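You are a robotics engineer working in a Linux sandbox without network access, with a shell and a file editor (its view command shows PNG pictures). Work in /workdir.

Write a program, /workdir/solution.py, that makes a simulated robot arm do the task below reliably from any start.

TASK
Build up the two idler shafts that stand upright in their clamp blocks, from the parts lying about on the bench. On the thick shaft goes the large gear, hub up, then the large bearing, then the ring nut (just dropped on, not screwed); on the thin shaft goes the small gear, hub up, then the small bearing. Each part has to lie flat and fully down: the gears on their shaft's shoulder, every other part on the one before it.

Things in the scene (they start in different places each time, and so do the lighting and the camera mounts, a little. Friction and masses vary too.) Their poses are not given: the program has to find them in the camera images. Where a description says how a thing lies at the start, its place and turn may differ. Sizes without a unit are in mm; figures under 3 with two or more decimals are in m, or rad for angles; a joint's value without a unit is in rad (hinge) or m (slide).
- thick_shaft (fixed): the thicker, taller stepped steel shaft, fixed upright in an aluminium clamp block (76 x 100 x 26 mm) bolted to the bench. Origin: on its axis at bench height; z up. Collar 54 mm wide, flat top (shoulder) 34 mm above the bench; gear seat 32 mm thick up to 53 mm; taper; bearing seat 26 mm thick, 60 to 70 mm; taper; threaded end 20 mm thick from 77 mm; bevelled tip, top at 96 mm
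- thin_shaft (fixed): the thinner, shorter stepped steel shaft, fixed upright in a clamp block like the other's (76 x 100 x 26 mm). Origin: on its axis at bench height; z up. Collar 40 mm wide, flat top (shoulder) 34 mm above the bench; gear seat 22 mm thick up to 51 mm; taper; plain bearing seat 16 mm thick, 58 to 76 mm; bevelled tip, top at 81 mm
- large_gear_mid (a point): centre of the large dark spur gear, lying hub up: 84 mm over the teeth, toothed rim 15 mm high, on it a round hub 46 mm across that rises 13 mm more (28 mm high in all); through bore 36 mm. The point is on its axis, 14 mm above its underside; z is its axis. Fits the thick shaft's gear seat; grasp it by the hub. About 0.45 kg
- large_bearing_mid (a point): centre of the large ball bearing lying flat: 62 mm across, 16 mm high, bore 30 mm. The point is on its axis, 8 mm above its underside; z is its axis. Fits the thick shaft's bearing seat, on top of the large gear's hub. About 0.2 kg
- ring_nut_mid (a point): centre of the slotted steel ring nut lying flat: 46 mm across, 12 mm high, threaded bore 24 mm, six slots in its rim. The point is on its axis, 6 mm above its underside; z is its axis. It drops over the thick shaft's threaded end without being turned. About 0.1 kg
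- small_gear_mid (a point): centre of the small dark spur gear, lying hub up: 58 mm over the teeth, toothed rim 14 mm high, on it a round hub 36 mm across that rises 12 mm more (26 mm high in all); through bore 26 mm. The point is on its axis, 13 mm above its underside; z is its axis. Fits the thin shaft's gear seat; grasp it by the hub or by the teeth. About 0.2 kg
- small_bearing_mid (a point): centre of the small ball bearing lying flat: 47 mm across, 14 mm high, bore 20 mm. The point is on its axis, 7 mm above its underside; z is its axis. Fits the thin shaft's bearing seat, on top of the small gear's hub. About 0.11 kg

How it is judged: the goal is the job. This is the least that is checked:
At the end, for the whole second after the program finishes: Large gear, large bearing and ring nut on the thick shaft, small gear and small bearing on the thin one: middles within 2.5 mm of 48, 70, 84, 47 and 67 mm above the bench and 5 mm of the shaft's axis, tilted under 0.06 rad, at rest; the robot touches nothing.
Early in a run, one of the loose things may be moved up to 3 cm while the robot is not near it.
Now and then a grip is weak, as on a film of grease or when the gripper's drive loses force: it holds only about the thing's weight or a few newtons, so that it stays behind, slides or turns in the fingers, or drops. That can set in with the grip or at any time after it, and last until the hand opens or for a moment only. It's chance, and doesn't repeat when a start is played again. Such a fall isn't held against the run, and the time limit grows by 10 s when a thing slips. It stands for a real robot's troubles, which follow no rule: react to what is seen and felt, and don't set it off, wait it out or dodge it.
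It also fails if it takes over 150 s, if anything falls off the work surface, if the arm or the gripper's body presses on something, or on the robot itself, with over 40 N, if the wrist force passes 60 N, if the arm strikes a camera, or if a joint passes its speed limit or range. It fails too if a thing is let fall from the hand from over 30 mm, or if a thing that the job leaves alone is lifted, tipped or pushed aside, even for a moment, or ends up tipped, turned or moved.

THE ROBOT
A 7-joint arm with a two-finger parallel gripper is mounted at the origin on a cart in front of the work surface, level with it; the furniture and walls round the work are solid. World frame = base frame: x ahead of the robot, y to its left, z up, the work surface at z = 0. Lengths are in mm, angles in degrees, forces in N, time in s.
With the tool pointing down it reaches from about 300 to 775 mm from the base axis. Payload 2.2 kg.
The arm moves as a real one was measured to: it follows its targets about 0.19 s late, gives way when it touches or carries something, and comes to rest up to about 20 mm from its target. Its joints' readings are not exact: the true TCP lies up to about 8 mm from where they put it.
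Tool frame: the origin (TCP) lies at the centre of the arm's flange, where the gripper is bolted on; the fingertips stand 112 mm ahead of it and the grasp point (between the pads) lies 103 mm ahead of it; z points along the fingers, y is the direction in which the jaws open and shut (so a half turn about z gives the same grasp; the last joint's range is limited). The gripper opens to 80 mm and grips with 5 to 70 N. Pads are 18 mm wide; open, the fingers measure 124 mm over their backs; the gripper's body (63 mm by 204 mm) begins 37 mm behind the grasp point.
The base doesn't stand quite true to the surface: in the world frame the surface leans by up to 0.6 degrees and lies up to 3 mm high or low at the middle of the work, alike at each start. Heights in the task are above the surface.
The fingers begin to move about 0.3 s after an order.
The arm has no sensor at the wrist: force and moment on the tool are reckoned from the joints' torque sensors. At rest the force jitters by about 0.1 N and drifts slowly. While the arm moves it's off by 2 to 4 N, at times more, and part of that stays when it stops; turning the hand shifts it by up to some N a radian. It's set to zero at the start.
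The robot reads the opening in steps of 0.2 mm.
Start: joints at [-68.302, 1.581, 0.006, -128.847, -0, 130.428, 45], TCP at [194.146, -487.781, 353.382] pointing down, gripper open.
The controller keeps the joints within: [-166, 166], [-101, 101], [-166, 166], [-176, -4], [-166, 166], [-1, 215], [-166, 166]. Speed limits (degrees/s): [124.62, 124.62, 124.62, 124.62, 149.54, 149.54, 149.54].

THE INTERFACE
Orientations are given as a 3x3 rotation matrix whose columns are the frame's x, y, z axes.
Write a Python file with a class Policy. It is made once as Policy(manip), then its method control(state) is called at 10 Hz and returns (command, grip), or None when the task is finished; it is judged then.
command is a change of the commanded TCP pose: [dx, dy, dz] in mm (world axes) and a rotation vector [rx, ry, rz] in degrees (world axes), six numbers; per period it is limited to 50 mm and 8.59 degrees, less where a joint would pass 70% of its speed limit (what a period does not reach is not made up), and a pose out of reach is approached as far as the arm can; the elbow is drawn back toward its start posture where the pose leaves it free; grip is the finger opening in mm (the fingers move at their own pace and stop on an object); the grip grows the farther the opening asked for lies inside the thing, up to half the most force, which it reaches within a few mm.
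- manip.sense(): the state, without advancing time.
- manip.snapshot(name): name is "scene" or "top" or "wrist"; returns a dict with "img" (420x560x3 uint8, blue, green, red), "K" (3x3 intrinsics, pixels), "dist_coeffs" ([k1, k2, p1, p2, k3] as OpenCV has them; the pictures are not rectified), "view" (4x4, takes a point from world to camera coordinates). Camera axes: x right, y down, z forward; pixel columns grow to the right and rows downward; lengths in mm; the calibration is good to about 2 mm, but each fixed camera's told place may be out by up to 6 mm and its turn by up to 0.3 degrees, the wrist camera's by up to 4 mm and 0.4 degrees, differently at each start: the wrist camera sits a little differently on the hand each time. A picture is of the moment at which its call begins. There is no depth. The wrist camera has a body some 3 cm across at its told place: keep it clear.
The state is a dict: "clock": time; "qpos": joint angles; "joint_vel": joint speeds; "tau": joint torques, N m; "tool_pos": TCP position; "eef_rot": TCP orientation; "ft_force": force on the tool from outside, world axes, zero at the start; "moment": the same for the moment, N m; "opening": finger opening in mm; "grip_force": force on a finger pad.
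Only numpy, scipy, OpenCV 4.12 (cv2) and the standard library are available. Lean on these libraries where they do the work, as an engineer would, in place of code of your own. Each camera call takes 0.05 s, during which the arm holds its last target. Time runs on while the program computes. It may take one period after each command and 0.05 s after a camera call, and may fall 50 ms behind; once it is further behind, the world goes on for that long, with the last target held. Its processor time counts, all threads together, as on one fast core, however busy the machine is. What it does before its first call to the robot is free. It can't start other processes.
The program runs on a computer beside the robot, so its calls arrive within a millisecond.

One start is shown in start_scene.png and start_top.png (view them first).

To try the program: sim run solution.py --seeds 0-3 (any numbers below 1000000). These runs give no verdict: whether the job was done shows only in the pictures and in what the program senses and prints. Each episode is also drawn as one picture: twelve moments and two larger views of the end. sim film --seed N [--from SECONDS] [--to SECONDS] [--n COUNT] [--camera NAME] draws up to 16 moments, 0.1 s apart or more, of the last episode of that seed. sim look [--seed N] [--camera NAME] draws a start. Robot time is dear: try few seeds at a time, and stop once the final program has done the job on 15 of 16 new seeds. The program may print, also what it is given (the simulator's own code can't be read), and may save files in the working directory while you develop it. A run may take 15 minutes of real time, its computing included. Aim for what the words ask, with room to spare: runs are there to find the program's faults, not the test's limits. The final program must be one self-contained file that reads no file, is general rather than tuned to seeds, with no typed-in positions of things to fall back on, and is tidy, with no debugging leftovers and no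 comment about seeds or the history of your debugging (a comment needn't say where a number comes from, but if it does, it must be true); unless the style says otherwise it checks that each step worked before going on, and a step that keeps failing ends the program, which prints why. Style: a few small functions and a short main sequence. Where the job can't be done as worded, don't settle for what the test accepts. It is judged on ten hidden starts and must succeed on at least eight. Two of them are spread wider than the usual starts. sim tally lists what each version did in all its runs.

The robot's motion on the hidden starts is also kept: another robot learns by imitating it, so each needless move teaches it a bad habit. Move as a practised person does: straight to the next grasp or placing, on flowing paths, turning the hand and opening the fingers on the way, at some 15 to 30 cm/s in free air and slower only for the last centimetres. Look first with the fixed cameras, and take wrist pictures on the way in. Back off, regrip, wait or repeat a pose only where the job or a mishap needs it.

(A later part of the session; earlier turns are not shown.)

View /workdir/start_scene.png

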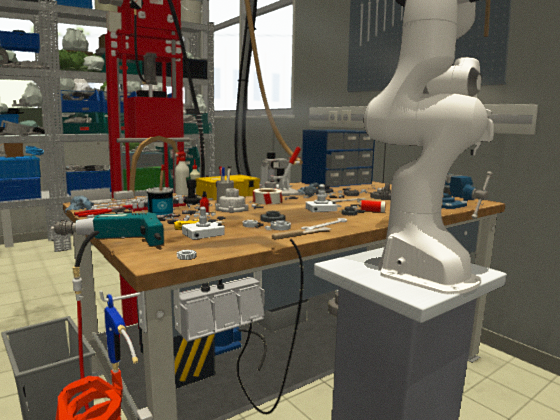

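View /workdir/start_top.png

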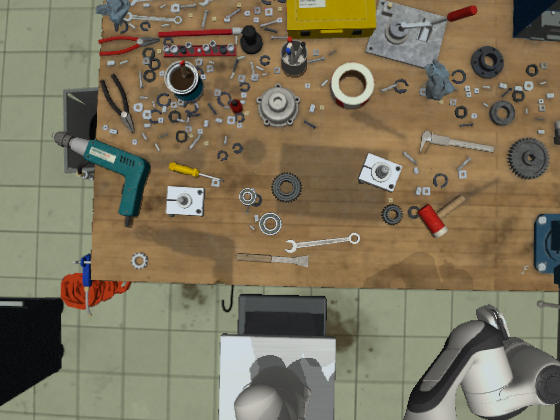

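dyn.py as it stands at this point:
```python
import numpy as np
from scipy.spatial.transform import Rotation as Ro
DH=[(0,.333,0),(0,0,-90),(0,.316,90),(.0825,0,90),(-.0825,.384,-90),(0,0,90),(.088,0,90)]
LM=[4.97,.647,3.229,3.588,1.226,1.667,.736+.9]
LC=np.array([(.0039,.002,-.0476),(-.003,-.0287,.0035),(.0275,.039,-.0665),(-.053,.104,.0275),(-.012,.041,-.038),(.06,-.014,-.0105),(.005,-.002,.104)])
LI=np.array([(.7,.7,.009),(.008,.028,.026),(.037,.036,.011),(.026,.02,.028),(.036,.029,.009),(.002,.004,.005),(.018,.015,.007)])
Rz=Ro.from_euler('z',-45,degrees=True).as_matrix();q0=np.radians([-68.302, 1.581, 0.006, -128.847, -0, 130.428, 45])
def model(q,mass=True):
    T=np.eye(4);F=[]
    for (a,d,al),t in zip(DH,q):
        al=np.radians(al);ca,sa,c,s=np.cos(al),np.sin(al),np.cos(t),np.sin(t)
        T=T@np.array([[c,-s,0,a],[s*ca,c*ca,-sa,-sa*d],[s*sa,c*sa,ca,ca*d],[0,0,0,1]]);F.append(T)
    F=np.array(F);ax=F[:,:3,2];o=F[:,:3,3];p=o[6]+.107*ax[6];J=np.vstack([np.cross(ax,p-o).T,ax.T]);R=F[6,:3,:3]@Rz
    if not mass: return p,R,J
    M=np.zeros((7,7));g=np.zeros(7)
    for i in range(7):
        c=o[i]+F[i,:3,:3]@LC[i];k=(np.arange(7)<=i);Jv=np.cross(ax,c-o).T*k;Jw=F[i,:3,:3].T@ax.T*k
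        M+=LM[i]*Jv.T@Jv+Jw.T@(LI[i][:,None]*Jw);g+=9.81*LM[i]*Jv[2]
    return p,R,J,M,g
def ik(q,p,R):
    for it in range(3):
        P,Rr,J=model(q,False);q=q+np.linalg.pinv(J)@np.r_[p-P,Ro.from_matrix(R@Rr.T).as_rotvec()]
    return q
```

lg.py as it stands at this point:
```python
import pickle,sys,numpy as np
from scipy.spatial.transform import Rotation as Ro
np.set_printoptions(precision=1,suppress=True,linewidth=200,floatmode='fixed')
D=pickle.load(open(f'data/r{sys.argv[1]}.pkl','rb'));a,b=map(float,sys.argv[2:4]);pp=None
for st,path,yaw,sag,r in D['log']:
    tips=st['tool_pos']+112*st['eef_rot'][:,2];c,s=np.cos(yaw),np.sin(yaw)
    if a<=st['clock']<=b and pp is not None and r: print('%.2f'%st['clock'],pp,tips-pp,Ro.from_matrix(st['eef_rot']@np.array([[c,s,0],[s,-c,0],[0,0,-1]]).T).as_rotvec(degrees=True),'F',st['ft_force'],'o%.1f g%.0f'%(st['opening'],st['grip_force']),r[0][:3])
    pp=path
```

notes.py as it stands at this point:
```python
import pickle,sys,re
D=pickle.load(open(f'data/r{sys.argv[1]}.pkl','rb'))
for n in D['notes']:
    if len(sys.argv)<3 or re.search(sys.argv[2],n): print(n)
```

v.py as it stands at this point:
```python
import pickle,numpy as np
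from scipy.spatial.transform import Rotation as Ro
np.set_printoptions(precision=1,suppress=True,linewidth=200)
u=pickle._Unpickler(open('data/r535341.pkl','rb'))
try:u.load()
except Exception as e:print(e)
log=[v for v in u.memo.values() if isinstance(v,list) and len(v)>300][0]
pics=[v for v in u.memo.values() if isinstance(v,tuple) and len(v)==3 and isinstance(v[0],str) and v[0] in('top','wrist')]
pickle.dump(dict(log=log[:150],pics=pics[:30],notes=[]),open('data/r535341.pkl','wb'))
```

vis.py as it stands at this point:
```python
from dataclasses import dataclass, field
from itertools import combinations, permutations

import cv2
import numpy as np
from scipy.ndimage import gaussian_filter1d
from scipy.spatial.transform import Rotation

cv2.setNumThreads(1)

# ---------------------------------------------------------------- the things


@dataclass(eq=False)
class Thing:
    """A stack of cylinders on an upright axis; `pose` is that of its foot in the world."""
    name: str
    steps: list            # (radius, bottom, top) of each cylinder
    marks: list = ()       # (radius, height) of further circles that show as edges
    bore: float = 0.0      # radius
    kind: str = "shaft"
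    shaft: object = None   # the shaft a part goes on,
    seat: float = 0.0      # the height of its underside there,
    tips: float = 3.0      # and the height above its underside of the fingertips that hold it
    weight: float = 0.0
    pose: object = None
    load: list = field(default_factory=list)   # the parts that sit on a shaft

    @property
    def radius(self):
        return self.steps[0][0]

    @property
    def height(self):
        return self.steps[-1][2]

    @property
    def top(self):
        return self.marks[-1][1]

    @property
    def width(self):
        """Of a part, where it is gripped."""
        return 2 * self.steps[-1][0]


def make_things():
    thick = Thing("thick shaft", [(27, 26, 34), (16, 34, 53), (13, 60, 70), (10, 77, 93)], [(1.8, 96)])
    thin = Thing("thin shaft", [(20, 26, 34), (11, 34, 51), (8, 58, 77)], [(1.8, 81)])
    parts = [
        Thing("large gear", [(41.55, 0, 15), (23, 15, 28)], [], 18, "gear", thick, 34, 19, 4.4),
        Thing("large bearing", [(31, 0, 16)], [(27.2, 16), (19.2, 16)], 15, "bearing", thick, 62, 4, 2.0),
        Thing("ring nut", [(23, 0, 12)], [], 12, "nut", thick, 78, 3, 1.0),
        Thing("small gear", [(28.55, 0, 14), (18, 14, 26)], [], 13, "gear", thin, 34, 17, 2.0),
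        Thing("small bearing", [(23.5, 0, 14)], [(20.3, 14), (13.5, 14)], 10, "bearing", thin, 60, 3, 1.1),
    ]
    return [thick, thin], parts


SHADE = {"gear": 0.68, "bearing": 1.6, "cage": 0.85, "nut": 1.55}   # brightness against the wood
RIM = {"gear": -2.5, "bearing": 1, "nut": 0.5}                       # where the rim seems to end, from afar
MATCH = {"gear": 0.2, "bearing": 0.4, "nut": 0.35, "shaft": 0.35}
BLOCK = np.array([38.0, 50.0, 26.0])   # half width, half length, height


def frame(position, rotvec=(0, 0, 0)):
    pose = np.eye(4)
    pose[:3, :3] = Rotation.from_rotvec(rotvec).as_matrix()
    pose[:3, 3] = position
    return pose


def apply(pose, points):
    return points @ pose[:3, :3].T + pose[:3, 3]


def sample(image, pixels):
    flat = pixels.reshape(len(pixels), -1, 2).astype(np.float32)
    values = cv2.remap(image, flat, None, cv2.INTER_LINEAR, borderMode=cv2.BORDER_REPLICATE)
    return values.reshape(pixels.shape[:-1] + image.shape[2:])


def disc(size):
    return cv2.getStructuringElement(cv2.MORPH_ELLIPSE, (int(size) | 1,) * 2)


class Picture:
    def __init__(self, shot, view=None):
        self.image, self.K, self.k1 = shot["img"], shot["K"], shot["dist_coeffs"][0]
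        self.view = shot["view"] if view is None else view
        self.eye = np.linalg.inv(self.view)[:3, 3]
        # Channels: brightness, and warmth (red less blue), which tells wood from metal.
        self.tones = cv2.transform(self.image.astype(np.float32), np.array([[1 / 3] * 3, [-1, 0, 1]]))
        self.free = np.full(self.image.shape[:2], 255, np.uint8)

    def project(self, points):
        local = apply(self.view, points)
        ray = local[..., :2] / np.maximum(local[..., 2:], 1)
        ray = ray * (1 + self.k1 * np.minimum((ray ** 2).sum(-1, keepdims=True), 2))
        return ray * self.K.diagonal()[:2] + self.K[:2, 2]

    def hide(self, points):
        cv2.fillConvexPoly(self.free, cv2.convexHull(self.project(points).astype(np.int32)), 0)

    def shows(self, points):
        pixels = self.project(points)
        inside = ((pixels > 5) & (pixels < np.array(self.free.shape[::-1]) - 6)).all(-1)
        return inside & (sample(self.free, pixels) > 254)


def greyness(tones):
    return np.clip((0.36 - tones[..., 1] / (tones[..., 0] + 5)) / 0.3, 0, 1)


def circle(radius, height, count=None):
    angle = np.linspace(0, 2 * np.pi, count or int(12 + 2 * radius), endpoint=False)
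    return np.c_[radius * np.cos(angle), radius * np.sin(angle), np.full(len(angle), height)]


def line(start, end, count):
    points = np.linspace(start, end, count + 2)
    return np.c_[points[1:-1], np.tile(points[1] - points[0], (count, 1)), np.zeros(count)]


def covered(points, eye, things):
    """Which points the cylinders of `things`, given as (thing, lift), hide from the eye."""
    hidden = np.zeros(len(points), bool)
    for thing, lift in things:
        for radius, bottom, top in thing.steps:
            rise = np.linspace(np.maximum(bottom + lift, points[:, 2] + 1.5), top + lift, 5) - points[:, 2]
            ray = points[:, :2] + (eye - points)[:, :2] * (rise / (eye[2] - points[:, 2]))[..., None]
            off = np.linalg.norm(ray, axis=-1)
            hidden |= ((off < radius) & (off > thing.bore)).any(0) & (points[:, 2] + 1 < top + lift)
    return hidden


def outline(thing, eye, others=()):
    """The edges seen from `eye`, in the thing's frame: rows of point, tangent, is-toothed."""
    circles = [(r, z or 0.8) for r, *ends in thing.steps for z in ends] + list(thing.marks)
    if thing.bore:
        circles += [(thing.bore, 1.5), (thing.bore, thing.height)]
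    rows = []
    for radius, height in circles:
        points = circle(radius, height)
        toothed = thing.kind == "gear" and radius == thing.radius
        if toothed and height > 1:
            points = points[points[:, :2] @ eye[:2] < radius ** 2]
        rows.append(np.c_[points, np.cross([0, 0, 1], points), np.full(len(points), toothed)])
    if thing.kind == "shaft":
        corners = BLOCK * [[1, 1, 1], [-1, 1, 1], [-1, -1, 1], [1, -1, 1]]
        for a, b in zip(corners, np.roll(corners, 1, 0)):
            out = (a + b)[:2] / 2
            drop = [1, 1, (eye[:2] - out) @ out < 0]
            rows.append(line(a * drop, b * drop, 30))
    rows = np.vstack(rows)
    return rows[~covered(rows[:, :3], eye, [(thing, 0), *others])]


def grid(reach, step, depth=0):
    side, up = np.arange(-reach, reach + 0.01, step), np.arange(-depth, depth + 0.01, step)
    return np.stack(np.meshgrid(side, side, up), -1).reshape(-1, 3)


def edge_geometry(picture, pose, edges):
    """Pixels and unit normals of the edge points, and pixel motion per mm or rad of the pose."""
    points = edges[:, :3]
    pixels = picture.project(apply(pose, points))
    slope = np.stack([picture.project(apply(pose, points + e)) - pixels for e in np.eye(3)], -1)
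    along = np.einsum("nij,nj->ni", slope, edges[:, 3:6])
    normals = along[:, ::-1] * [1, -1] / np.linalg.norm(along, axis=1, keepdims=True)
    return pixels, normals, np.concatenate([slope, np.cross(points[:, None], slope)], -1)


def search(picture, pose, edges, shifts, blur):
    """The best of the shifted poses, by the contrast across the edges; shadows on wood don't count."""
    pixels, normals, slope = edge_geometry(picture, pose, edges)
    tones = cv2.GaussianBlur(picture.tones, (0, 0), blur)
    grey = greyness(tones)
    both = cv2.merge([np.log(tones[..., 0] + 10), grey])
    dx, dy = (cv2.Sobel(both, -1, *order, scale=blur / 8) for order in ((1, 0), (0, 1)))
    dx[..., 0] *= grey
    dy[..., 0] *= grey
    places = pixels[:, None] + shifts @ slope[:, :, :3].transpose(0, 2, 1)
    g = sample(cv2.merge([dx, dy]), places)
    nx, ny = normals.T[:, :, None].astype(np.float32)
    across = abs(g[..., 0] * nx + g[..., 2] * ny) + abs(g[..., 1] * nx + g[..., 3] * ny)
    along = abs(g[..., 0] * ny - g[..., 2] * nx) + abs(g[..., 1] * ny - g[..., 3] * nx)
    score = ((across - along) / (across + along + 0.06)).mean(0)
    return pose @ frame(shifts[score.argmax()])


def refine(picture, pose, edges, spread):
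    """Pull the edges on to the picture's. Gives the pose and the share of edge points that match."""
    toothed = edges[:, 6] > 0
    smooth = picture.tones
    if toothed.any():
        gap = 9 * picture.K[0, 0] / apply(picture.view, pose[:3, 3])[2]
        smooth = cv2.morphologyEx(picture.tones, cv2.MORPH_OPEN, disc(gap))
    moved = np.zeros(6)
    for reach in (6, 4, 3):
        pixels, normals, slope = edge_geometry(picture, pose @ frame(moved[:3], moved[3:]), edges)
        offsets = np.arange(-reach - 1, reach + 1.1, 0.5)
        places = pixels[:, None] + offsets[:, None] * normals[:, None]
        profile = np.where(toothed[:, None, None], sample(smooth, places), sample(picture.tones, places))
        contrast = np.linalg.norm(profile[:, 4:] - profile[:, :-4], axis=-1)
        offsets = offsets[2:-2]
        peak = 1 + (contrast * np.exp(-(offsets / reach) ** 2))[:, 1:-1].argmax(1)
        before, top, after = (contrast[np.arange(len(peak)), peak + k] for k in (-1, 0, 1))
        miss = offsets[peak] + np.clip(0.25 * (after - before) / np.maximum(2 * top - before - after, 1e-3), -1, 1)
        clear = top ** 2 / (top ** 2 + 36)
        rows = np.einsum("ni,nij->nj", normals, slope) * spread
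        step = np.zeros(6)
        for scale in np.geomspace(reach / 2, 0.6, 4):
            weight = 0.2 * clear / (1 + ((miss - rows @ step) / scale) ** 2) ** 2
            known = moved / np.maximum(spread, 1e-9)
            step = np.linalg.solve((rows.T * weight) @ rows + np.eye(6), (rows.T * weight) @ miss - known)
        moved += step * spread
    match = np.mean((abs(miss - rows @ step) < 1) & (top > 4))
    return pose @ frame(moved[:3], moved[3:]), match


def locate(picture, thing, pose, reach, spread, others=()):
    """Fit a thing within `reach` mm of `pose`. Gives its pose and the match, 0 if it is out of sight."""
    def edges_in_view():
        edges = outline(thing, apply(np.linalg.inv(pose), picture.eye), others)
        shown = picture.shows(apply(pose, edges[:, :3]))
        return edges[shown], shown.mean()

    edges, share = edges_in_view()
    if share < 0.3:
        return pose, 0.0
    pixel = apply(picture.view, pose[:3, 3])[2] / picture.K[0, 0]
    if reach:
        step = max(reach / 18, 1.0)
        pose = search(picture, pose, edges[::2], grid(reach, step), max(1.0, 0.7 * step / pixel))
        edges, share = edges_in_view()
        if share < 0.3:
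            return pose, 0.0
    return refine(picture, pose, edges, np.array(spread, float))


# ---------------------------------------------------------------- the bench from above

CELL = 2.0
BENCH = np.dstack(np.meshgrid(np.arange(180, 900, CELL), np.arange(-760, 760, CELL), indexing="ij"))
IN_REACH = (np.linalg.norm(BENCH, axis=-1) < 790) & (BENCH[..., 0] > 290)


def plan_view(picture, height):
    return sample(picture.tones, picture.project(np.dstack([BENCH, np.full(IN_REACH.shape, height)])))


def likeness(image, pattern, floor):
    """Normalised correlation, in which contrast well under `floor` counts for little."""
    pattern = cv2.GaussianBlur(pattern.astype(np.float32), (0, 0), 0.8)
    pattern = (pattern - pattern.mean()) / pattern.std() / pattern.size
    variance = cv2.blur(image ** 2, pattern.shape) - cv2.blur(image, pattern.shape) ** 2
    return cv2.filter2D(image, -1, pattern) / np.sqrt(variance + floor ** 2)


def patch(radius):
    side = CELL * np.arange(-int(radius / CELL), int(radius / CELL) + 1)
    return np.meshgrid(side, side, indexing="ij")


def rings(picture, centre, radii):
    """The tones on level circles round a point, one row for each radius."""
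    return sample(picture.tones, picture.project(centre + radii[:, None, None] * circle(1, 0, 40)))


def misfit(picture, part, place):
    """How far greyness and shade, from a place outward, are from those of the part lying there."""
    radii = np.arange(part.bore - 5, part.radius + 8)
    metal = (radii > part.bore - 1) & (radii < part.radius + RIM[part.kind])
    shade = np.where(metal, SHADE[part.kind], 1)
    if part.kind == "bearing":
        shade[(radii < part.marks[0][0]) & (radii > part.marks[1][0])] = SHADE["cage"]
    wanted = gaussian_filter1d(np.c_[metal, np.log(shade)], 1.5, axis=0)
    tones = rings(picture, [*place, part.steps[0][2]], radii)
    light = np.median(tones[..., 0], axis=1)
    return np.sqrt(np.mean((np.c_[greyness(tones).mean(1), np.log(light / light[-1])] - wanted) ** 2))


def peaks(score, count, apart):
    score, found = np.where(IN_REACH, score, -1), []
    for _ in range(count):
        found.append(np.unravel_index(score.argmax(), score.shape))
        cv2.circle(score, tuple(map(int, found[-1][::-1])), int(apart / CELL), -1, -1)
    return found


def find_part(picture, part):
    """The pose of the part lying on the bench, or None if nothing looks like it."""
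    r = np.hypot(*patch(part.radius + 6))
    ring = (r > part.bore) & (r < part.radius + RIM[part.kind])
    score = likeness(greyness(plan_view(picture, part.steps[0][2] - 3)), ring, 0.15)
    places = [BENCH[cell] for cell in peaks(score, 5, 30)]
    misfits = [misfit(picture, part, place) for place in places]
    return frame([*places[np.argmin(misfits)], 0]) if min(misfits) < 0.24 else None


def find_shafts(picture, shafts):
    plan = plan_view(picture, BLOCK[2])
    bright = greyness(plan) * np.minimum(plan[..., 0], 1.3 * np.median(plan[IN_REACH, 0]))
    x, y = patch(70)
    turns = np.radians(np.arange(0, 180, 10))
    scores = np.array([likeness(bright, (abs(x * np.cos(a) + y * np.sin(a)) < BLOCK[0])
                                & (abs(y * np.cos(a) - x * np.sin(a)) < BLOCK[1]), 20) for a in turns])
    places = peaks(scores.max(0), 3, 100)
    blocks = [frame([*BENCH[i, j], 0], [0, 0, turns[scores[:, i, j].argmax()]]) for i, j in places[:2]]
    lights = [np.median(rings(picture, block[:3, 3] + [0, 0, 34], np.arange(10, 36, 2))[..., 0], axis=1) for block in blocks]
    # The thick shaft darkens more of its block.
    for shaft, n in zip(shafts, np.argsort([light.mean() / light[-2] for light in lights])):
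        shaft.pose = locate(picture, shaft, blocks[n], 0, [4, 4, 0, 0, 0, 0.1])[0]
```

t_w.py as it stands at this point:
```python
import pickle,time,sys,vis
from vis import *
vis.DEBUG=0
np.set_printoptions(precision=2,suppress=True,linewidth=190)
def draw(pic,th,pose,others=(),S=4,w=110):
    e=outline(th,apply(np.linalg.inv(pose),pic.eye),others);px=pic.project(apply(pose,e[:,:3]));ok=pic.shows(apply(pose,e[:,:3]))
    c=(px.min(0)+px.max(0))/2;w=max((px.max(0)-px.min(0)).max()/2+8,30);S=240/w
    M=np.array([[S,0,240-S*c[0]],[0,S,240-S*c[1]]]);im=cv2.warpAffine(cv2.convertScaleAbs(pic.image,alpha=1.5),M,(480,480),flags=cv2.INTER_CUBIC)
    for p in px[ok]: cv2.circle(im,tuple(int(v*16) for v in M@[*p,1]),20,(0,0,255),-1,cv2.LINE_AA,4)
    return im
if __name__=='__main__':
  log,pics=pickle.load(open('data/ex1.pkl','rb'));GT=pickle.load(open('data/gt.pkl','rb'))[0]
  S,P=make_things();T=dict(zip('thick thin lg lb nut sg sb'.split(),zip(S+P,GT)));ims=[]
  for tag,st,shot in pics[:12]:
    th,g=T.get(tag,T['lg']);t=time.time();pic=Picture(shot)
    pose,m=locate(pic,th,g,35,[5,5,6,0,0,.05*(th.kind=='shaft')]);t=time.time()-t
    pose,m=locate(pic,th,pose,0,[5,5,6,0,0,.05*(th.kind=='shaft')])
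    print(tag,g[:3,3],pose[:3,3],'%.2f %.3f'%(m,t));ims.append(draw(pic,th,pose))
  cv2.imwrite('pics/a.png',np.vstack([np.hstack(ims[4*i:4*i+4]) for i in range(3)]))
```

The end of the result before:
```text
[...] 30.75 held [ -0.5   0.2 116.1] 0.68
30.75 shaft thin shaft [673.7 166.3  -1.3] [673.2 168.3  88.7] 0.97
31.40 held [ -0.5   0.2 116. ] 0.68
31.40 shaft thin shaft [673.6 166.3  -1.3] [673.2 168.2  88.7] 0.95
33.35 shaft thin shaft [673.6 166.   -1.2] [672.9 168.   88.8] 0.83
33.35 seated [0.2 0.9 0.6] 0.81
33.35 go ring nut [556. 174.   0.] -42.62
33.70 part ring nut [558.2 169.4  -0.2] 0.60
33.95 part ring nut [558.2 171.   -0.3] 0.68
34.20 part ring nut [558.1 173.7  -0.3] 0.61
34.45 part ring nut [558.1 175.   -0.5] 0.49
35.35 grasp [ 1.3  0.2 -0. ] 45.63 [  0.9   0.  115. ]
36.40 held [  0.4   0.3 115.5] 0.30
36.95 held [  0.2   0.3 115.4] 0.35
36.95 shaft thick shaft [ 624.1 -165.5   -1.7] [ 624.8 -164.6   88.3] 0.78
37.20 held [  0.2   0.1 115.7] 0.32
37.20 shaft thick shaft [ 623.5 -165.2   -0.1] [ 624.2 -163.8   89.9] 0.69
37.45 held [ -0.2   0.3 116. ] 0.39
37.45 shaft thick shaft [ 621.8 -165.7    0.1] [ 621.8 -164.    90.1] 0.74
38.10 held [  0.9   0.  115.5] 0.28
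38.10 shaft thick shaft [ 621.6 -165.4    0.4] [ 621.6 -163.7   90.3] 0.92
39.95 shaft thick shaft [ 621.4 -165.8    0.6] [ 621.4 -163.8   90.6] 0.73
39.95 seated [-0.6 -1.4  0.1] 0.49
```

```bash
cd /workdir; for i in 503768 523869 515540; do cp data/r$i.pkl data/b$i.pkl; done; cat > bundle.py <<'E'
import pickle,sys
exec(open('vis.py').read()+open('act.py').read())
from scipy.optimize import least_squares
from dyn import model
np.set_printoptions(precision=2,suppress=True,linewidth=200)
def tool(st):
    T=frame(st['tool_pos']);T[:3,:3]=st['eef_rot'];return T
def picture(D,i):
    n,st,shot=D['pics'][i];shot=dict(shot,img=cv2.imdecode(shot['img'],1));T=tool(st)
    pic=Picture(shot,shot['view']@T@D['shift']@np.linalg.inv(T))
    for side in (1, -1):
        pic.hide(apply(T,np.array([(x, side * (st['opening'] / 2 + y), z) for x in (-11, 11) for y, z in ((-1, 111), (16, 111), (24, 92), (45, 66), (-1, 66))])))
    return pic,st,T
S,P=make_things();TH={t.name:t for t in S+P}
if __name__=='__main__':
  obs=[]
  for r,f in enumerate(sys.argv[1:]):
    D=pickle.load(open(f'data/b{f}.pkl','rb'))
    for i,name,pose,m,load,free in D['obs']:
        if name.startswith('held') or m<.3: continue
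        th=TH[name];pic,st,T=picture(D,i);sh=th.kind=='shaft'
        if free is not None: pic.free=cv2.erode(cv2.resize(free,(560,420),interpolation=0),disc(5))
        oth=[(TH[n],TH[n].seat) for n in load]
        for k in range(2): pose,m=locate(pic,th,pose,0,[5,5,5,.015*sh,.015*sh,.02*sh],oth)
        if m>.3: obs.append((r,name,np.radians(st['qpos']),np.linalg.inv(T)@pose,st['tau'],st['joint_vel'],st['opening'],len(load)))
  keys=sorted({o[:2] for o in obs});names=list(TH);R=len(sys.argv)-1
  def res(x,show=False):
    dq=x[:7];rot=x[7:7+3*R].reshape(R,3);sc=x[7+3*R:14+3*R];pl=x[14+3*R:17+3*R];out={}
    tl=[]
    for r,name,q,H,tau,v,op,nl in obs:
        p,Rm,_=model(q+np.radians(dq),False);cam=np.array([77,-20,21.]);h=H[:3,3]+[0,0,0];h=cam+(h-cam)*(1+sc[names.index(name)]/100)
        Rc=Rotation.from_rotvec(rot[r],degrees=True).as_matrix();h=Rc@(h-[0,0,105])+[0,0,105]
        out.setdefault((r,name),[]).append(p*1000+Rm@h)
        if 'shaft' in name: tl.append((Rm@Rc@H[:3,2])[:2]+pl[:2]/1000)
    e=[];zz=[]
    for k,v in out.items():
        v=np.array(v);e.append(v-v.mean(0));c=v.mean(0);zz.append(c[2]-pl@[(c[0]-550)/1000,c[1]/1000,1])
        if show: print(k,c,v.std(0),'%.1f'%zz[-1])
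    e=np.vstack(e)
    if show: print('dq',dq,'rot',rot,'scale',dict(zip(names,sc.round(2))),'plane',pl,'rms',e.std(0),'tilt',np.degrees(tl).mean(0),np.degrees(tl).std(0),sep='\n')
    return np.r_[e.ravel()/.5,np.array(zz)/.4,np.ravel(tl)/.008,dq/.6,rot.ravel()/.2,sc/1,pl/[10,10,3]]
  x0=np.zeros(17+3*R);res(x0,True)
  r=least_squares(res,x0,loss='soft_l1');res(r.x,True);print(np.sqrt(np.diag(np.linalg.inv(r.jac.T@r.jac)))[:7])
E
python3 bundle.py 503768 523869 515540
```

```text
(0, 'large gear') [ 370.92 -400.85   -0.17] [1.34 1.35 0.7 ] -0.2
(0, 'thick shaft') [ 680.4  -194.24   -0.35] [1.87 2.14 0.81] -0.4
(0, 'small gear') [353.7  320.2   -3.34] [1.3  1.05 0.92] -3.3
(0, 'thin shaft') [687.77 160.91  -2.45] [1.66 1.39 1.62] -2.4
(0, 'small bearing') [600.99   5.63   0.3 ] [0.87 1.82 0.84] 0.3
(0, 'large bearing') [540.51 118.86  -1.11] [0.17 2.82 0.6 ] -1.1
(0, 'ring nut') [ 545.82 -201.25    0.59] [0.7  2.02 0.44] 0.6
(1, 'small gear') [ 327.32 -293.06   -1.29] [1.65 1.35 0.78] -1.3
(1, 'thin shaft') [ 549.2  -324.54    0.09] [0.92 1.46 0.8 ] 0.1
(1, 'large gear') [564.61 -84.    -1.85] [1.43 0.56 0.85] -1.8
(1, 'thick shaft') [674.06 208.26  -1.19] [2.66 1.41 1.5 ] -1.2
(1, 'large bearing') [508.37 292.52  -1.96] [0.82 2.02 0.12] -2.0
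(1, 'small bearing') [478.24  91.33  -0.31] [0.63 2.25 0.66] -0.3
(1, 'ring nut') [ 531.82 -177.73   -0.73] [2.19 0.6  0.2 ] -0.7
(2, 'small gear') [466.   -53.72  -2.42] [1.25 0.68 0.65] -2.4
(2, 'thin shaft') [673.52 166.5   -1.81] [0.94 1.15 0.97] -1.8
(2, 'large gear') [466.88 288.37  -4.06] [0.76 2.03 0.55] -4.1
(2, 'thick shaft') [ 622.85 -164.97   -0.05] [0.91 0.63 1.21] -0.0
(2, 'large bearing') [562.54  79.34  -2.06] [1.31 1.23 0.41] -2.1
(2, 'small bearing') [ 461.73 -279.49    0.44] [0.46 1.54 0.78] 0.4
(2, 'ring nut') [557.75 172.43  -0.98] [0.13 2.25 0.25] -1.0
dq
[0. 0. 0. 0. 0. 0. 0.]
rot
[[0. 0. 0.]
 [0. 0. 0.]
 [0. 0. 0.]]
scale
{'thick shaft': np.float64(0.0), 'thin shaft': np.float64(0.0), 'large gear': np.float64(0.0), 'large bearing': np.float64(0.0), 'ring nut': np.float64(0.0), 'small gear': np.float64(0.0), 'small bearing': np.float64(0.0)}
plane
[0. 0. 0.]
rms
[1.42 1.58 0.94]
tilt
[-0.17  1.13]
[0.49 0.35]
(0, 'large gear') [ 374.28 -396.86   -2.33] [0.16 0.02 0.66] 0.7
(0, 'thick shaft') [ 680.45 -189.44   -3.09] [0.63 0.29 0.52] 0.4
(0, 'small gear') [350.16 322.67  -5.73] [0.15 0.2  0.52] 0.6
(0, 'thin shaft') [685.73 166.08  -5.48] [0.11 0.28 0.7 ] -0.5
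(0, 'small bearing') [597.76  11.82  -5.39] [0.05 0.09 0.12] -0.9
(0, 'large bearing') [537.58 123.69  -5.45] [0.09 0.04 0.26] -0.3
(0, 'ring nut') [ 545.75 -194.96   -4.2 ] [0.23 0.08 0.07] -0.5
(1, 'small gear') [ 329.78 -289.23   -3.58] [0.16 0.53 0.56] 0.1
(1, 'thin shaft') [ 550.66 -317.61   -2.65] [0.18 0.7  0.31] 0.5
(1, 'large gear') [565.57 -78.03  -4.54] [0.22 0.45 0.71] -0.4
(1, 'thick shaft') [670.39 215.18  -3.96] [0.41 0.49 0.58] 1.3
(1, 'large bearing') [504.62 298.46  -5.7 ] [0.12 0.18 0.25] 0.3
(1, 'small bearing') [473.79  96.58  -4.47] [0.17 0.13 0.19] 0.6
(1, 'ring nut') [ 533.19 -171.05   -3.94] [0.13 0.4  0.47] -0.1
(2, 'small gear') [465.07 -50.16  -4.66] [0.08 0.25 0.54] -0.2
(2, 'thin shaft') [671.1  171.4   -4.82] [0.21 0.27 0.37] 0.3
(2, 'large gear') [463.5  291.76  -6.78] [0.21 0.21 0.35] -0.8
(2, 'thick shaft') [ 622.13 -159.61   -3.13] [0.64 0.46 1.31] 0.6
(2, 'large bearing') [560.67  83.08  -5.68] [0.13 0.22 0.24] -0.8
(2, 'small bearing') [ 461.59 -273.74   -4.4 ] [0.3  0.06 0.25] -0.9
(2, 'ring nut') [554.78 177.56  -5.23] [0.45 0.1  0.25] 0.1
dq
[ 0.01  0.4   0.24 -0.39  1.13  0.64  0.79]
rot
[[ 0.11  0.08  0.14]
 [-0.02  0.27  0.01]
 [ 0.02  0.16 -0.07]]
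scale
{'thick shaft': np.float64(-1.6), 'thin shaft': np.float64(-1.51), 'large gear': np.float64(-1.1), 'large bearing': np.float64(-0.77), 'ring nut': np.float64(-0.75), 'small gear': np.float64(-0.77), 'small bearing': np.float64(-0.43)}
plane
[ 1.83 -4.5  -4.53]
rms
[0.35 0.34 0.59]
tilt
[-0.03 -0.01]
[0.31 0.35]
[0.6  0.14 0.11 0.12 0.09 0.1  0.18]
```

```bash
cd /workdir; cat > edges.py <<'E'
from bundle import *
dq=np.array([0,.4,.24,-.39,1.13,.64,.79]);pl=np.array([1.83,-4.5,-4.53])
acc={};ims=[]
def misses(pic,pose,e):
    px,n,sl=edge_geometry(pic,pose,e);off=np.arange(-5,5.1,.25);sm=pic.tones
    if e[:,6].any(): sm=cv2.morphologyEx(pic.tones,cv2.MORPH_OPEN,disc(9*pic.K[0,0]/apply(pic.view,pose[:3,3])[2]))
    P_=px[:,None]+off[:,None]*n[:,None];pr=np.where(e[:,6,None,None]>0,sample(sm,P_),sample(pic.tones,P_));c=np.linalg.norm(pr[:,8:]-pr[:,:-8],axis=-1);off=off[4:-4]
    out=np.c_[e[:,4],-e[:,3],0*e[:,0]];out/=np.linalg.norm(out,axis=1,keepdims=True);A=np.einsum('ni,nij->nj',n,sl)[:,:3]
    return off[(c*np.exp(-(off/5)**2)).argmax(1)],c.max(1),(A*out).sum(1),A[:,2]
for f in sys.argv[1:]:
    D=pickle.load(open(f'data/b{f}.pkl','rb'))
    for i,name,pose,m,load,free in D['obs']:
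        if name.startswith('held') or m<.3: continue
        th=TH[name];pic,st,T=picture(D,i);sh=th.kind=='shaft'
        p,Rm,_=model(np.radians(st['qpos']+dq),False);T2=frame(p*1000);T2[:3,:3]=Rm;pic.view=pic.view@T@np.linalg.inv(T2);pic.eye=np.linalg.inv(pic.view)[:3,3]
        if free is not None: pic.free=cv2.erode(cv2.resize(free,(560,420),interpolation=0),disc(5))
        w=T2@np.linalg.inv(T)@pose;z=pl@[(w[0,3]-550)/1000,w[1,3]/1000,1];c=pic.eye+(w[:3,3]-pic.eye)*(z-pic.eye[2])/(w[2,3]-pic.eye[2]);pose=frame(c,[0,0,np.arctan2(w[1,0],w[0,0])])
        oth=[(TH[n],TH[n].seat) for n in load]
        for k in range(2): pose,m=locate(pic,th,pose,0,[5,5,0,0,0,.02*sh],oth)
        e=outline(th,apply(np.linalg.inv(pose),pic.eye),oth);e=e[pic.shows(apply(pose,e[:,:3]))]
        ms,c,ar,az=misses(pic,pose,e);r=np.hypot(e[:,0],e[:,1]).round(1)
        if sh: r=np.where(r>30,np.where(abs(abs(e[:,0])-BLOCK[0])<.01,38,50),r)
        for k in range(len(e)): acc.setdefault((name,float(r[k]),float(e[k,2].round(1))),[]).append((ms[k],c[k],ar[k],az[k]))
for k in sorted(acc):
    a=np.array(acc[k]);ok=a[:,1]>5
    if ok.sum()<10: print(k,'weak');continue
    b=a[ok];r=least_squares(lambda x:np.r_[b[:,2:]@x-b[:,0],.5*x],[0,0],loss='cauchy',f_scale=.5)
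    print(k,len(a),'strong %.2f'%ok.mean(),'dr,dz',r.x,'inl %.2f'%np.mean(abs(r.fun)<.75))
E
python3 edges.py 503768 523869 515540
```

```text
('large bearing', 15.0, 1.5) 221 strong 0.99 dr,dz [ 0.13 -0.66] inl 0.79
('large bearing', 15.0, 16.0) 492 strong 0.99 dr,dz [ 0.01 -0.44] inl 0.94
('large bearing', 19.2, 16.0) 587 strong 1.00 dr,dz [-0.1  0.1] inl 0.96
('large bearing', 27.2, 16.0) 774 strong 1.00 dr,dz [-0.05 -0.05] inl 0.90
('large bearing', 31.0, 0.8) 363 strong 1.00 dr,dz [-0.33  0.4 ] inl 0.90
('large bearing', 31.0, 16.0) 869 strong 1.00 dr,dz [-0.28 -0.39] inl 0.93
('large gear', 18.0, 1.5) 236 strong 1.00 dr,dz [ 0.03 -0.09] inl 0.99
('large gear', 18.0, 28.0) 519 strong 0.81 dr,dz [ 0.06 -0.46] inl 0.85
('large gear', 23.0, 15.0) 266 strong 0.68 dr,dz [0.04 0.77] inl 0.83
('large gear', 23.0, 28.0) 626 strong 0.68 dr,dz [-0.22 -0.21] inl 0.60
('large gear', 41.5, 0.8) weak
('large gear', 41.5, 15.0) 17 strong 1.00 dr,dz [-0.11 -1.65] inl 0.79
('large gear', 41.6, 0.8) 344 strong 1.00 dr,dz [-0.17  2.47] inl 0.46
('large gear', 41.6, 15.0) 666 strong 1.00 dr,dz [-0.27 -1.13] inl 0.57
('ring nut', 12.0, 1.5) 202 strong 1.00 dr,dz [0.11 0.47] inl 0.78
('ring nut', 12.0, 12.0) 420 strong 1.00 dr,dz [-0.27 -0.95] inl 0.92
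('ring nut', 23.0, 0.8) 263 strong 0.94 dr,dz [-0.22  0.73] inl 0.72
('ring nut', 23.0, 12.0) 672 strong 0.95 dr,dz [-0.04 -0.23] inl 0.64
('small bearing', 10.0, 1.5) 160 strong 1.00 dr,dz [ 0.13 -0.41] inl 0.83
('small bearing', 10.0, 14.0) 384 strong 0.98 dr,dz [ 0.04 -0.46] inl 0.92
('small bearing', 13.5, 14.0) 468 strong 1.00 dr,dz [-0.01  0.17] inl 0.93
('small bearing', 20.3, 14.0) 624 strong 1.00 dr,dz [-0.02 -0.02] inl 0.92
('small bearing', 23.5, 0.8) 300 strong 1.00 dr,dz [-0.29  0.66] inl 0.92
('small bearing', 23.5, 14.0) 708 strong 0.98 dr,dz [-0.21 -0.38] inl 0.87
('small gear', 13.0, 1.5) 172 strong 1.00 dr,dz [ 0.12 -0.27] inl 0.98
('small gear', 13.0, 26.0) 440 strong 0.86 dr,dz [ 0.16 -0.44] inl 0.93
('small gear', 18.0, 14.0) 255 strong 0.77 dr,dz [0.01 0.45] inl 0.82
('small gear', 18.0, 26.0) 556 strong 0.80 dr,dz [-0.09 -0.03] inl 0.49
('small gear', 28.6, 0.8) 334 strong 1.00 dr,dz [-0.05  2.04] inl 0.50
('small gear', 28.6, 14.0) 470 strong 1.00 dr,dz [-0.04 -1.68] inl 0.51
('thick shaft', 1.8, 96.0) 332 strong 1.00 dr,dz [-0.06 -0.37] inl 0.72
('thick shaft', 10.0, 77.0) 331 strong 1.00 dr,dz [0.19 0.13] inl 0.70
('thick shaft', 10.0, 93.0) 726 strong 0.87 dr,dz [ 0.02 -2.36] inl 0.48
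('thick shaft', 13.0, 60.0) 256 strong 0.82 dr,dz [0.03 0.08] inl 0.68
('thick shaft', 13.0, 70.0) 497 strong 0.91 dr,dz [-0.   -0.23] inl 0.55
('thick shaft', 16.0, 34.0) 167 strong 1.00 dr,dz [-0.07 -0.13] inl 0.82
('thick shaft', 16.0, 53.0) 351 strong 0.97 dr,dz [ 0.   -0.53] inl 0.66
('thick shaft', 27.0, 26.0) 178 strong 1.00 dr,dz [-0.03 -0.28] inl 0.73
('thick shaft', 27.0, 34.0) 352 strong 0.99 dr,dz [ 0.08 -1.71] inl 0.60
('thick shaft', 38.0, 0.0) 551 strong 1.00 dr,dz [ 0.11 -0.12] inl 0.65
('thick shaft', 38.0, 26.0) 500 strong 1.00 dr,dz [ 0.13 -2.07] inl 0.59
('thick shaft', 50.0, 0.0) 400 strong 1.00 dr,dz [ 0.13 -0.43] inl 0.82
('thick shaft', 50.0, 26.0) 858 strong 1.00 dr,dz [ 0.01 -2.08] inl 0.71
('thin shaft', 1.8, 81.0) 255 strong 1.00 dr,dz [-0.08 -0.12] inl 0.79
('thin shaft', 8.0, 58.0) 224 strong 0.75 dr,dz [-0.07 -0.24] inl 0.68
('thin shaft', 8.0, 77.0) 507 strong 1.00 dr,dz [ 0.05 -1.02] inl 0.67
('thin shaft', 11.0, 34.0) 107 strong 0.77 dr,dz [-0.19 -0.24] inl 0.83
('thin shaft', 11.0, 51.0) 268 strong 0.92 dr,dz [-0.02  0.  ] inl 0.75
('thin shaft', 20.0, 26.0) 139 strong 1.00 dr,dz [-0.07  0.95] inl 0.87
('thin shaft', 20.0, 34.0) 307 strong 1.00 dr,dz [ 0.26 -1.59] inl 0.61
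('thin shaft', 38.0, 0.0) 627 strong 1.00 dr,dz [ 0.38 -1.48] inl 0.78
('thin shaft', 38.0, 26.0) 551 strong 1.00 dr,dz [ 0.03 -1.76] inl 0.49
('thin shaft', 50.0, 0.0) 300 strong 0.99 dr,dz [0.04 0.22] inl 0.66
('thin shaft', 50.0, 26.0) 1119 strong 0.99 dr,dz [ 0.05 -1.62] inl 0.35
```

```bash
cd /workdir; python3 lg.py 523869 30 32; python3 notes.py 503768 lower | sed -n 28,60p; cat > v.py <<'E'
from bundle import *
from t_w import draw
ims=[]
for f in sys.argv[1:]:
    D=pickle.load(open(f'data/b{f}.pkl','rb'));last={}
    for i,name,pose,m,load,free in D['obs']:
        if name.startswith('held'):
            th=TH[name[5:]];pic,st,T=picture(D,i);p,m2=locate(pic,th,pose,0,[3,3,3,.1,.1,0]);d=np.linalg.inv(pose)@p
            print(name,'%.2f %.2f'%(m,m2),d[:3,3],Rotation.from_matrix(d[:3,:3]).as_rotvec(degrees=True))
            last[name]=draw(pic,th,pose)
    ims.append(np.hstack(list(last.values())))
cv2.imwrite('pics/a.png',cv2.resize(np.vstack(ims),None,fx=.8,fy=.8))
E
python3 v.py 503768 515540
```

View /workdir/pics/a.png

```text
30.07 [ 534.4 -176.5    3.3] [0.5 0.1 1.2] [ 0.1 -0.0  0.0] F [-2.8  0.1 -0.0] o64.0 g0 [ 0.5  0.2 -1.6]
30.18 [ 534.4 -176.5    3.2] [ 0.4 -0.2  1.2] [ 0.1 -0.0  0.0] F [-2.6  0.5  0.2] o64.0 g0 [ 0.3  0.1 -0.6]
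30.27 [ 534.4 -176.5    3.2] [ 0.3 -0.3  0.9] [ 0.1 -0.0 -0.0] F [-2.7  0.2  0.4] o57.9 g0 [-0.2  0.1  1.2]
30.38 [ 534.4 -176.5    3.2] [ 0.2 -0.2  0.1] [ 0.1 -0.0 -0.0] F [-2.3  0.5  0.1] o48.4 g0 [-0.6  0.2  2.7]
30.48 [ 534.4 -176.5    3.2] [ 0.2 -0.2 -0.0] [ 0.1 -0.0 -0.0] F [-3.0  0.6  2.5] o45.9 g35 [-0.9  0.3 24.8]
30.57 [ 534.4 -176.5   12.2] [ 0.2 -0.2 -9.0] [ 0.1 -0.0 -0.0] F [-2.3  0.3  0.8] o45.9 g35 [-0.7  0.2 25.9]
30.68 [ 534.4 -176.5   30.2] [  1.4  -0.6 -24.5] [ 0.0 -0.2 -0.0] F [-2.5  0.8 -1.7] o44.3 g3 [-1.7  0.7 30.1]
30.77 [ 534.4 -176.5   55.2] [  3.8  -1.5 -37.6] [ 0.0 -0.2 -0.0] F [-2.3  1.2 -2.0] o39.7 g0 [-2.4  0.6 18.5]
30.88 [ 534.4 -176.5   80.2] [  7.1  -2.8 -39.3] [ 0.0 -0.1  0.0] F [-1.9  0.5 -1.4] o34.7 g0 [-2.6  0.5  9.8]
30.98 [ 534.4 -176.5  100.6] [  9.4  -4.0 -30.1] [-0.1 -0.1  0.0] F [-1.8  0.1  0.6] o34.0 g0 [ 7.2 19.9 11.9]
31.07 [ 537.3 -168.7  117.5] [  5.5 -11.5 -21.4] [-0.2 -0.4  0.0] F [-0.7  1.0  1.3] o34.0 g0 [10.2 21.3 12.0]
31.18 [ 542.9 -153.2  130.8] [ -2.3 -21.9 -17.7] [-0.2 -0.3  0.1] F [-3.1 -1.0  0.1] o34.0 g0 [11.6 22.7  4.4]
31.27 [ 550.7 -131.4  138.0] [ -7.4 -28.3 -13.4] [-0.0 -0.1  0.0] F [-1.7 -0.4  0.2] o34.0 g0 [10.6 22.4 -5.3]
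31.38 [ 560.1 -105.7  137.2] [-10.2 -29.8  -4.8] [ 0.1 -0.2  0.0] F [-1.7  0.3  0.2] o34.0 g0 [11.5 19.3  1.7]
31.48 [569.6 -79.3 135.8] [-11.7 -28.5  -0.1] [ 0.3 -0.3  0.0] F [-0.8  1.6 -0.1] o34.0 g0 [15.0 31.8 -1.2]
31.62 [583.9 -39.8 135.1] [-15.9 -32.7   2.9] [ 0.1 -0.2  0.2] F [-1.6  2.5 -0.3] o34.0 g0 [14.5 39.1 -1.9]
31.73 [593.4 -13.5 135.0] [-17.9 -41.2   4.0] [ 0.1 -0.1  0.0] F [-2.2  0.0  0.6] o34.0 g0 [ 9.7 30.3 -1.3]
31.82 [602.9  12.8 135.0] [-16.4 -43.1   4.3] [ 0.1 -0.2 -0.2] F [-1.7  0.0 -0.4] o34.0 g0 [ 7.6 22.8  0.1]
31.93 [612.4  39.1 135.0] [-13.8 -36.5   3.3] [ 0.1 -0.1 -0.0] F [-2.1  0.7  0.6] o34.0 g0 [ 8.8 20.7  0.9]
15.40 lower 29.91 [-0.2 -0.4  0.1] [ 0.8 -0.3] [0. 0.]
15.50 lower 23.94 [ 0.2 -1.2  0. ] [ 1.2 -0.1] [0. 0.]
15.60 lower 18.03 [-0.6 -1.3 -0.3] [1.3 0.1] [0. 0.]
15.70 lower 12.30 [-1.  -1.2  0. ] [1.  0.1] [0. 0.]
15.80 lower 6.37 [-1.  -0.4 -0.3] [ 0.6 -0. ] [0. 0.]
15.90 lower 1.27 [-9.  -0.7 22.2] [ 0.3 -0.1] [0. 0.]
21.05 lower 25.82 [0. 0. 0.] [ 0.5 -0.2] [0. 0.]
21.15 lower 27.24 [ 0.8 -0.2  0.2] [-0.7 -0.9] [0. 0.]
21.25 lower 26.13 [1.  0.1 0.3] [-0.2 -0.6] [0. 0.]
21.35 lower 22.38 [0.4 0.6 0.4] [ 0.4 -0.3] [0. 0.]
21.45 lower 17.28 [0.8 0.9 0.9] [ 0.3 -0.5] [0. 0.]
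21.55 lower 11.89 [1.8 1.6 1.2] [ 0.3 -0.7] [0. 0.]
21.65 lower 7.47 [2.5 1.3 1.3] [ 0.3 -0.8] [0. 0.]
21.75 lower 3.97 [2.7 1.4 1.3] [ 0.4 -0.9] [0. 0.]
21.85 lower 2.85 [1.5 1.4 1.7] [-0.2 -1.2] [0. 0.]
21.95 lower 2.62 [0.7 1.1 3.6] [-0.1 -1.1] [0. 0.]
22.05 lower 2.59 [0.7 0.9 4.2] [-0.1 -1.2] [0. 0.]
22.15 lower 2.57 [0.4 1.  4.6] [-0.1 -1.2] [0. 0.]
22.25 lower 2.54 [0.4 1.  4.7] [-0.1 -1.2] [0. 0.]
22.35 lower 2.52 [0.3 0.9 5. ] [-0.1 -1.2] [0. 0.]
22.45 lower 2.52 [0.2 1.  4.8] [-0.1 -1.1] [0. 0.]
22.55 lower 2.54 [0.  1.1 5.1] [-0.1 -1.1] [0. 0.]
22.65 lower 2.52 [0.  1.1 4.9] [-0.1 -1.1] [0. 0.]
22.75 lower 2.54 [0.1 1.2 5.1] [-0.2 -1.1] [0. 0.]
22.85 lower 2.52 [0.2 1.1 5.1] [-0.2 -1.1] [0. 0.]
22.95 lower 2.51 [0.3 1.5 5.4] [-0.2 -1.1] [0. 0.]
23.05 lower 2.50 [0.2 1.6 5.2] [-0.2 -1.1] [0. 0.]
23.15 lower 2.49 [0.1 1.5 5.6] [-0.3 -1. ] [0. 0.]
23.25 lower 2.50 [0.3 1.4 5.6] [-0.3 -1. ] [0. 0.]
23.35 lower 2.48 [0.3 1.6 5.6] [-0.2 -1.1] [0. 0.]
23.45 lower 2.48 [0.3 1.8 5.7] [-0.3 -1. ] [0. 0.]
23.55 lower 2.51 [0.4 1.8 5.9] [-0.3 -1. ] [0. 0.]
23.65 lower 2.49 [0.1 1.7 5.8] [-0.3 -1. ] [0. 0.]
held large gear 0.54 0.63 [-0.   -0.06 -0.1 ] [-0.61  0.89 -0.  ]
held large gear 0.53 0.62 [-0.11 -0.04 -0.18] [-0.63  0.91  0.  ]
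held large gear 0.50 0.61 [-0.22 -0.09 -0.23] [-0.53  0.9   0.  ]
held large gear 0.48 0.61 [-0.25 -0.13 -0.2 ] [-0.7   0.83  0.  ]
held small gear 0.50 0.70 [-0.88 -0.11 -1.09] [-0.57 -0.01  0.  ]
held small gear 0.60 0.63 [-0.31 -0.09 -0.36] [-0.46 -0.03  0.  ]
held small gear 0.64 0.65 [-0.21 -0.11 -0.19] [-0.43  0.09 -0.  ]
held small gear 0.61 0.59 [-0.12 -0.02 -0.09] [-0.42  0.07  0.  ]
held small bearing 0.70 0.74 [-0.23 -0.16 -0.35] [-0.64 -0.01  0.  ]
held small bearing 0.71 0.71 [-0.29 -0.18 -0.35] [-0.71  0.09 -0.  ]
held small bearing 0.72 0.71 [-0.24 -0.18 -0.29] [-0.7   0.03  0.  ]
held large bearing 0.70 0.76 [-0.   -0.19 -0.16] [-0.61  0.02 -0.  ]
held large bearing 0.72 0.74 [ 0.03 -0.3   0.03] [-0.62  0.05  0.  ]
held large bearing 0.72 0.75 [ 0.04 -0.33  0.03] [-0.61  0.02 -0.  ]
held large bearing 0.72 0.78 [ 0.1  -0.48  0.17] [-0.73 -0.05 -0.  ]
held large bearing 0.71 0.75 [ 0.09 -0.48  0.18] [-0.73 -0.04  0.  ]
held ring nut 0.33 0.47 [-0.15  0.82 -0.66] [0.11 0.2  0.  ]
held ring nut 0.32 0.45 [-0.16  0.94 -0.74] [-0.06  0.14 -0.  ]
held ring nut 0.38 0.47 [-0.12  0.6  -0.59] [-0.29  0.06 -0.  ]
held ring nut 0.37 0.53 [-0.13  0.83 -0.87] [ 1.73  0.27 -0.  ]
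held small gear 0.40 0.38 [-0.18  0.11 -0.29] [-0.37  0.06  0.  ]
held small gear 0.34 0.35 [-0.21  0.17 -0.3 ] [-0.23  0.01 -0.  ]
held small gear 0.35 0.34 [-0.04 -0.   -0.05] [-0.23  0.05 -0.  ]
held small gear 0.39 0.40 [-0.06 -0.01 -0.05] [-0.23  0.1   0.  ]
held large gear 0.28 0.31 [ 0.34 -0.53  0.49] [-0.46 -0.26  0.  ]
held large gear 0.34 0.34 [ 0.13 -0.54  0.38] [-0.7  -0.18 -0.  ]
held large gear 0.29 0.32 [ 0.24 -0.34  0.38] [-0.39 -0.23  0.  ]
held large gear 0.25 0.32 [ 0.22 -0.39  0.41] [-0.72 -0.33  0.  ]
held large gear 0.29 0.36 [ 0.23 -0.27  0.37] [-0.57 -0.3   0.  ]
held large bearing 0.70 0.77 [ 0.27 -0.47  0.4 ] [-0.56 -0.28  0.  ]
held large bearing 0.67 0.72 [ 0.2  -0.36  0.31] [-0.43 -0.15 -0.  ]
held large bearing 0.70 0.77 [ 0.28 -0.54  0.4 ] [-0.73 -0.26  0.  ]
held large bearing 0.68 0.76 [ 0.28 -0.56  0.42] [-0.82 -0.25  0.  ]
held small bearing 0.67 0.66 [-0.08 -0.09 -0.15] [-0.63 -0.1  -0.  ]
held small bearing 0.68 0.70 [-0.18 -0.04 -0.19] [-0.56  0.12  0.  ]
held small bearing 0.63 0.68 [ 0.05 -0.16  0.08] [-0.67 -0.04  0.  ]
held small bearing 0.64 0.67 [-0.04 -0.09 -0.08] [-0.54  0.03  0.  ]
held small bearing 0.66 0.67 [-0.02 -0.06 -0.  ] [-0.65 -0.03  0.  ]
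held small bearing 0.66 0.69 [-0.   -0.1   0.02] [-0.51  0.11 -0.  ]
held small bearing 0.66 0.69 [ 0.   -0.11  0.02] [-0.53  0.05 -0.  ]
held small bearing 0.68 0.67 [-0.01 -0.11  0.  ] [-0.54  0.11  0.  ]
held small bearing 0.65 0.68 [-0.02 -0.09 -0.01] [-0.47  0.11  0.  ]
held small bearing 0.68 0.70 [ 0.05 -0.12  0.05] [-0.53  0.02 -0.  ]
held small bearing 0.68 0.72 [-0.04 -0.09 -0.02] [-0.54  0.08 -0.  ]
held ring nut 0.30 0.44 [-0.67  0.65 -1.25] [ 0.95  1.68 -0.  ]
held ring nut 0.35 0.42 [-0.26  0.03 -0.43] [-1.64  0.1  -0.  ]
held ring nut 0.32 0.44 [-0.84  0.39 -1.21] [0.69 2.14 0.  ]
held ring nut 0.39 0.43 [-0.28  0.18 -0.44] [-0.52  0.07  0.  ]
held ring nut 0.28 0.38 [-0.61  0.53 -0.6 ] [0.81 1.5  0.  ]
```

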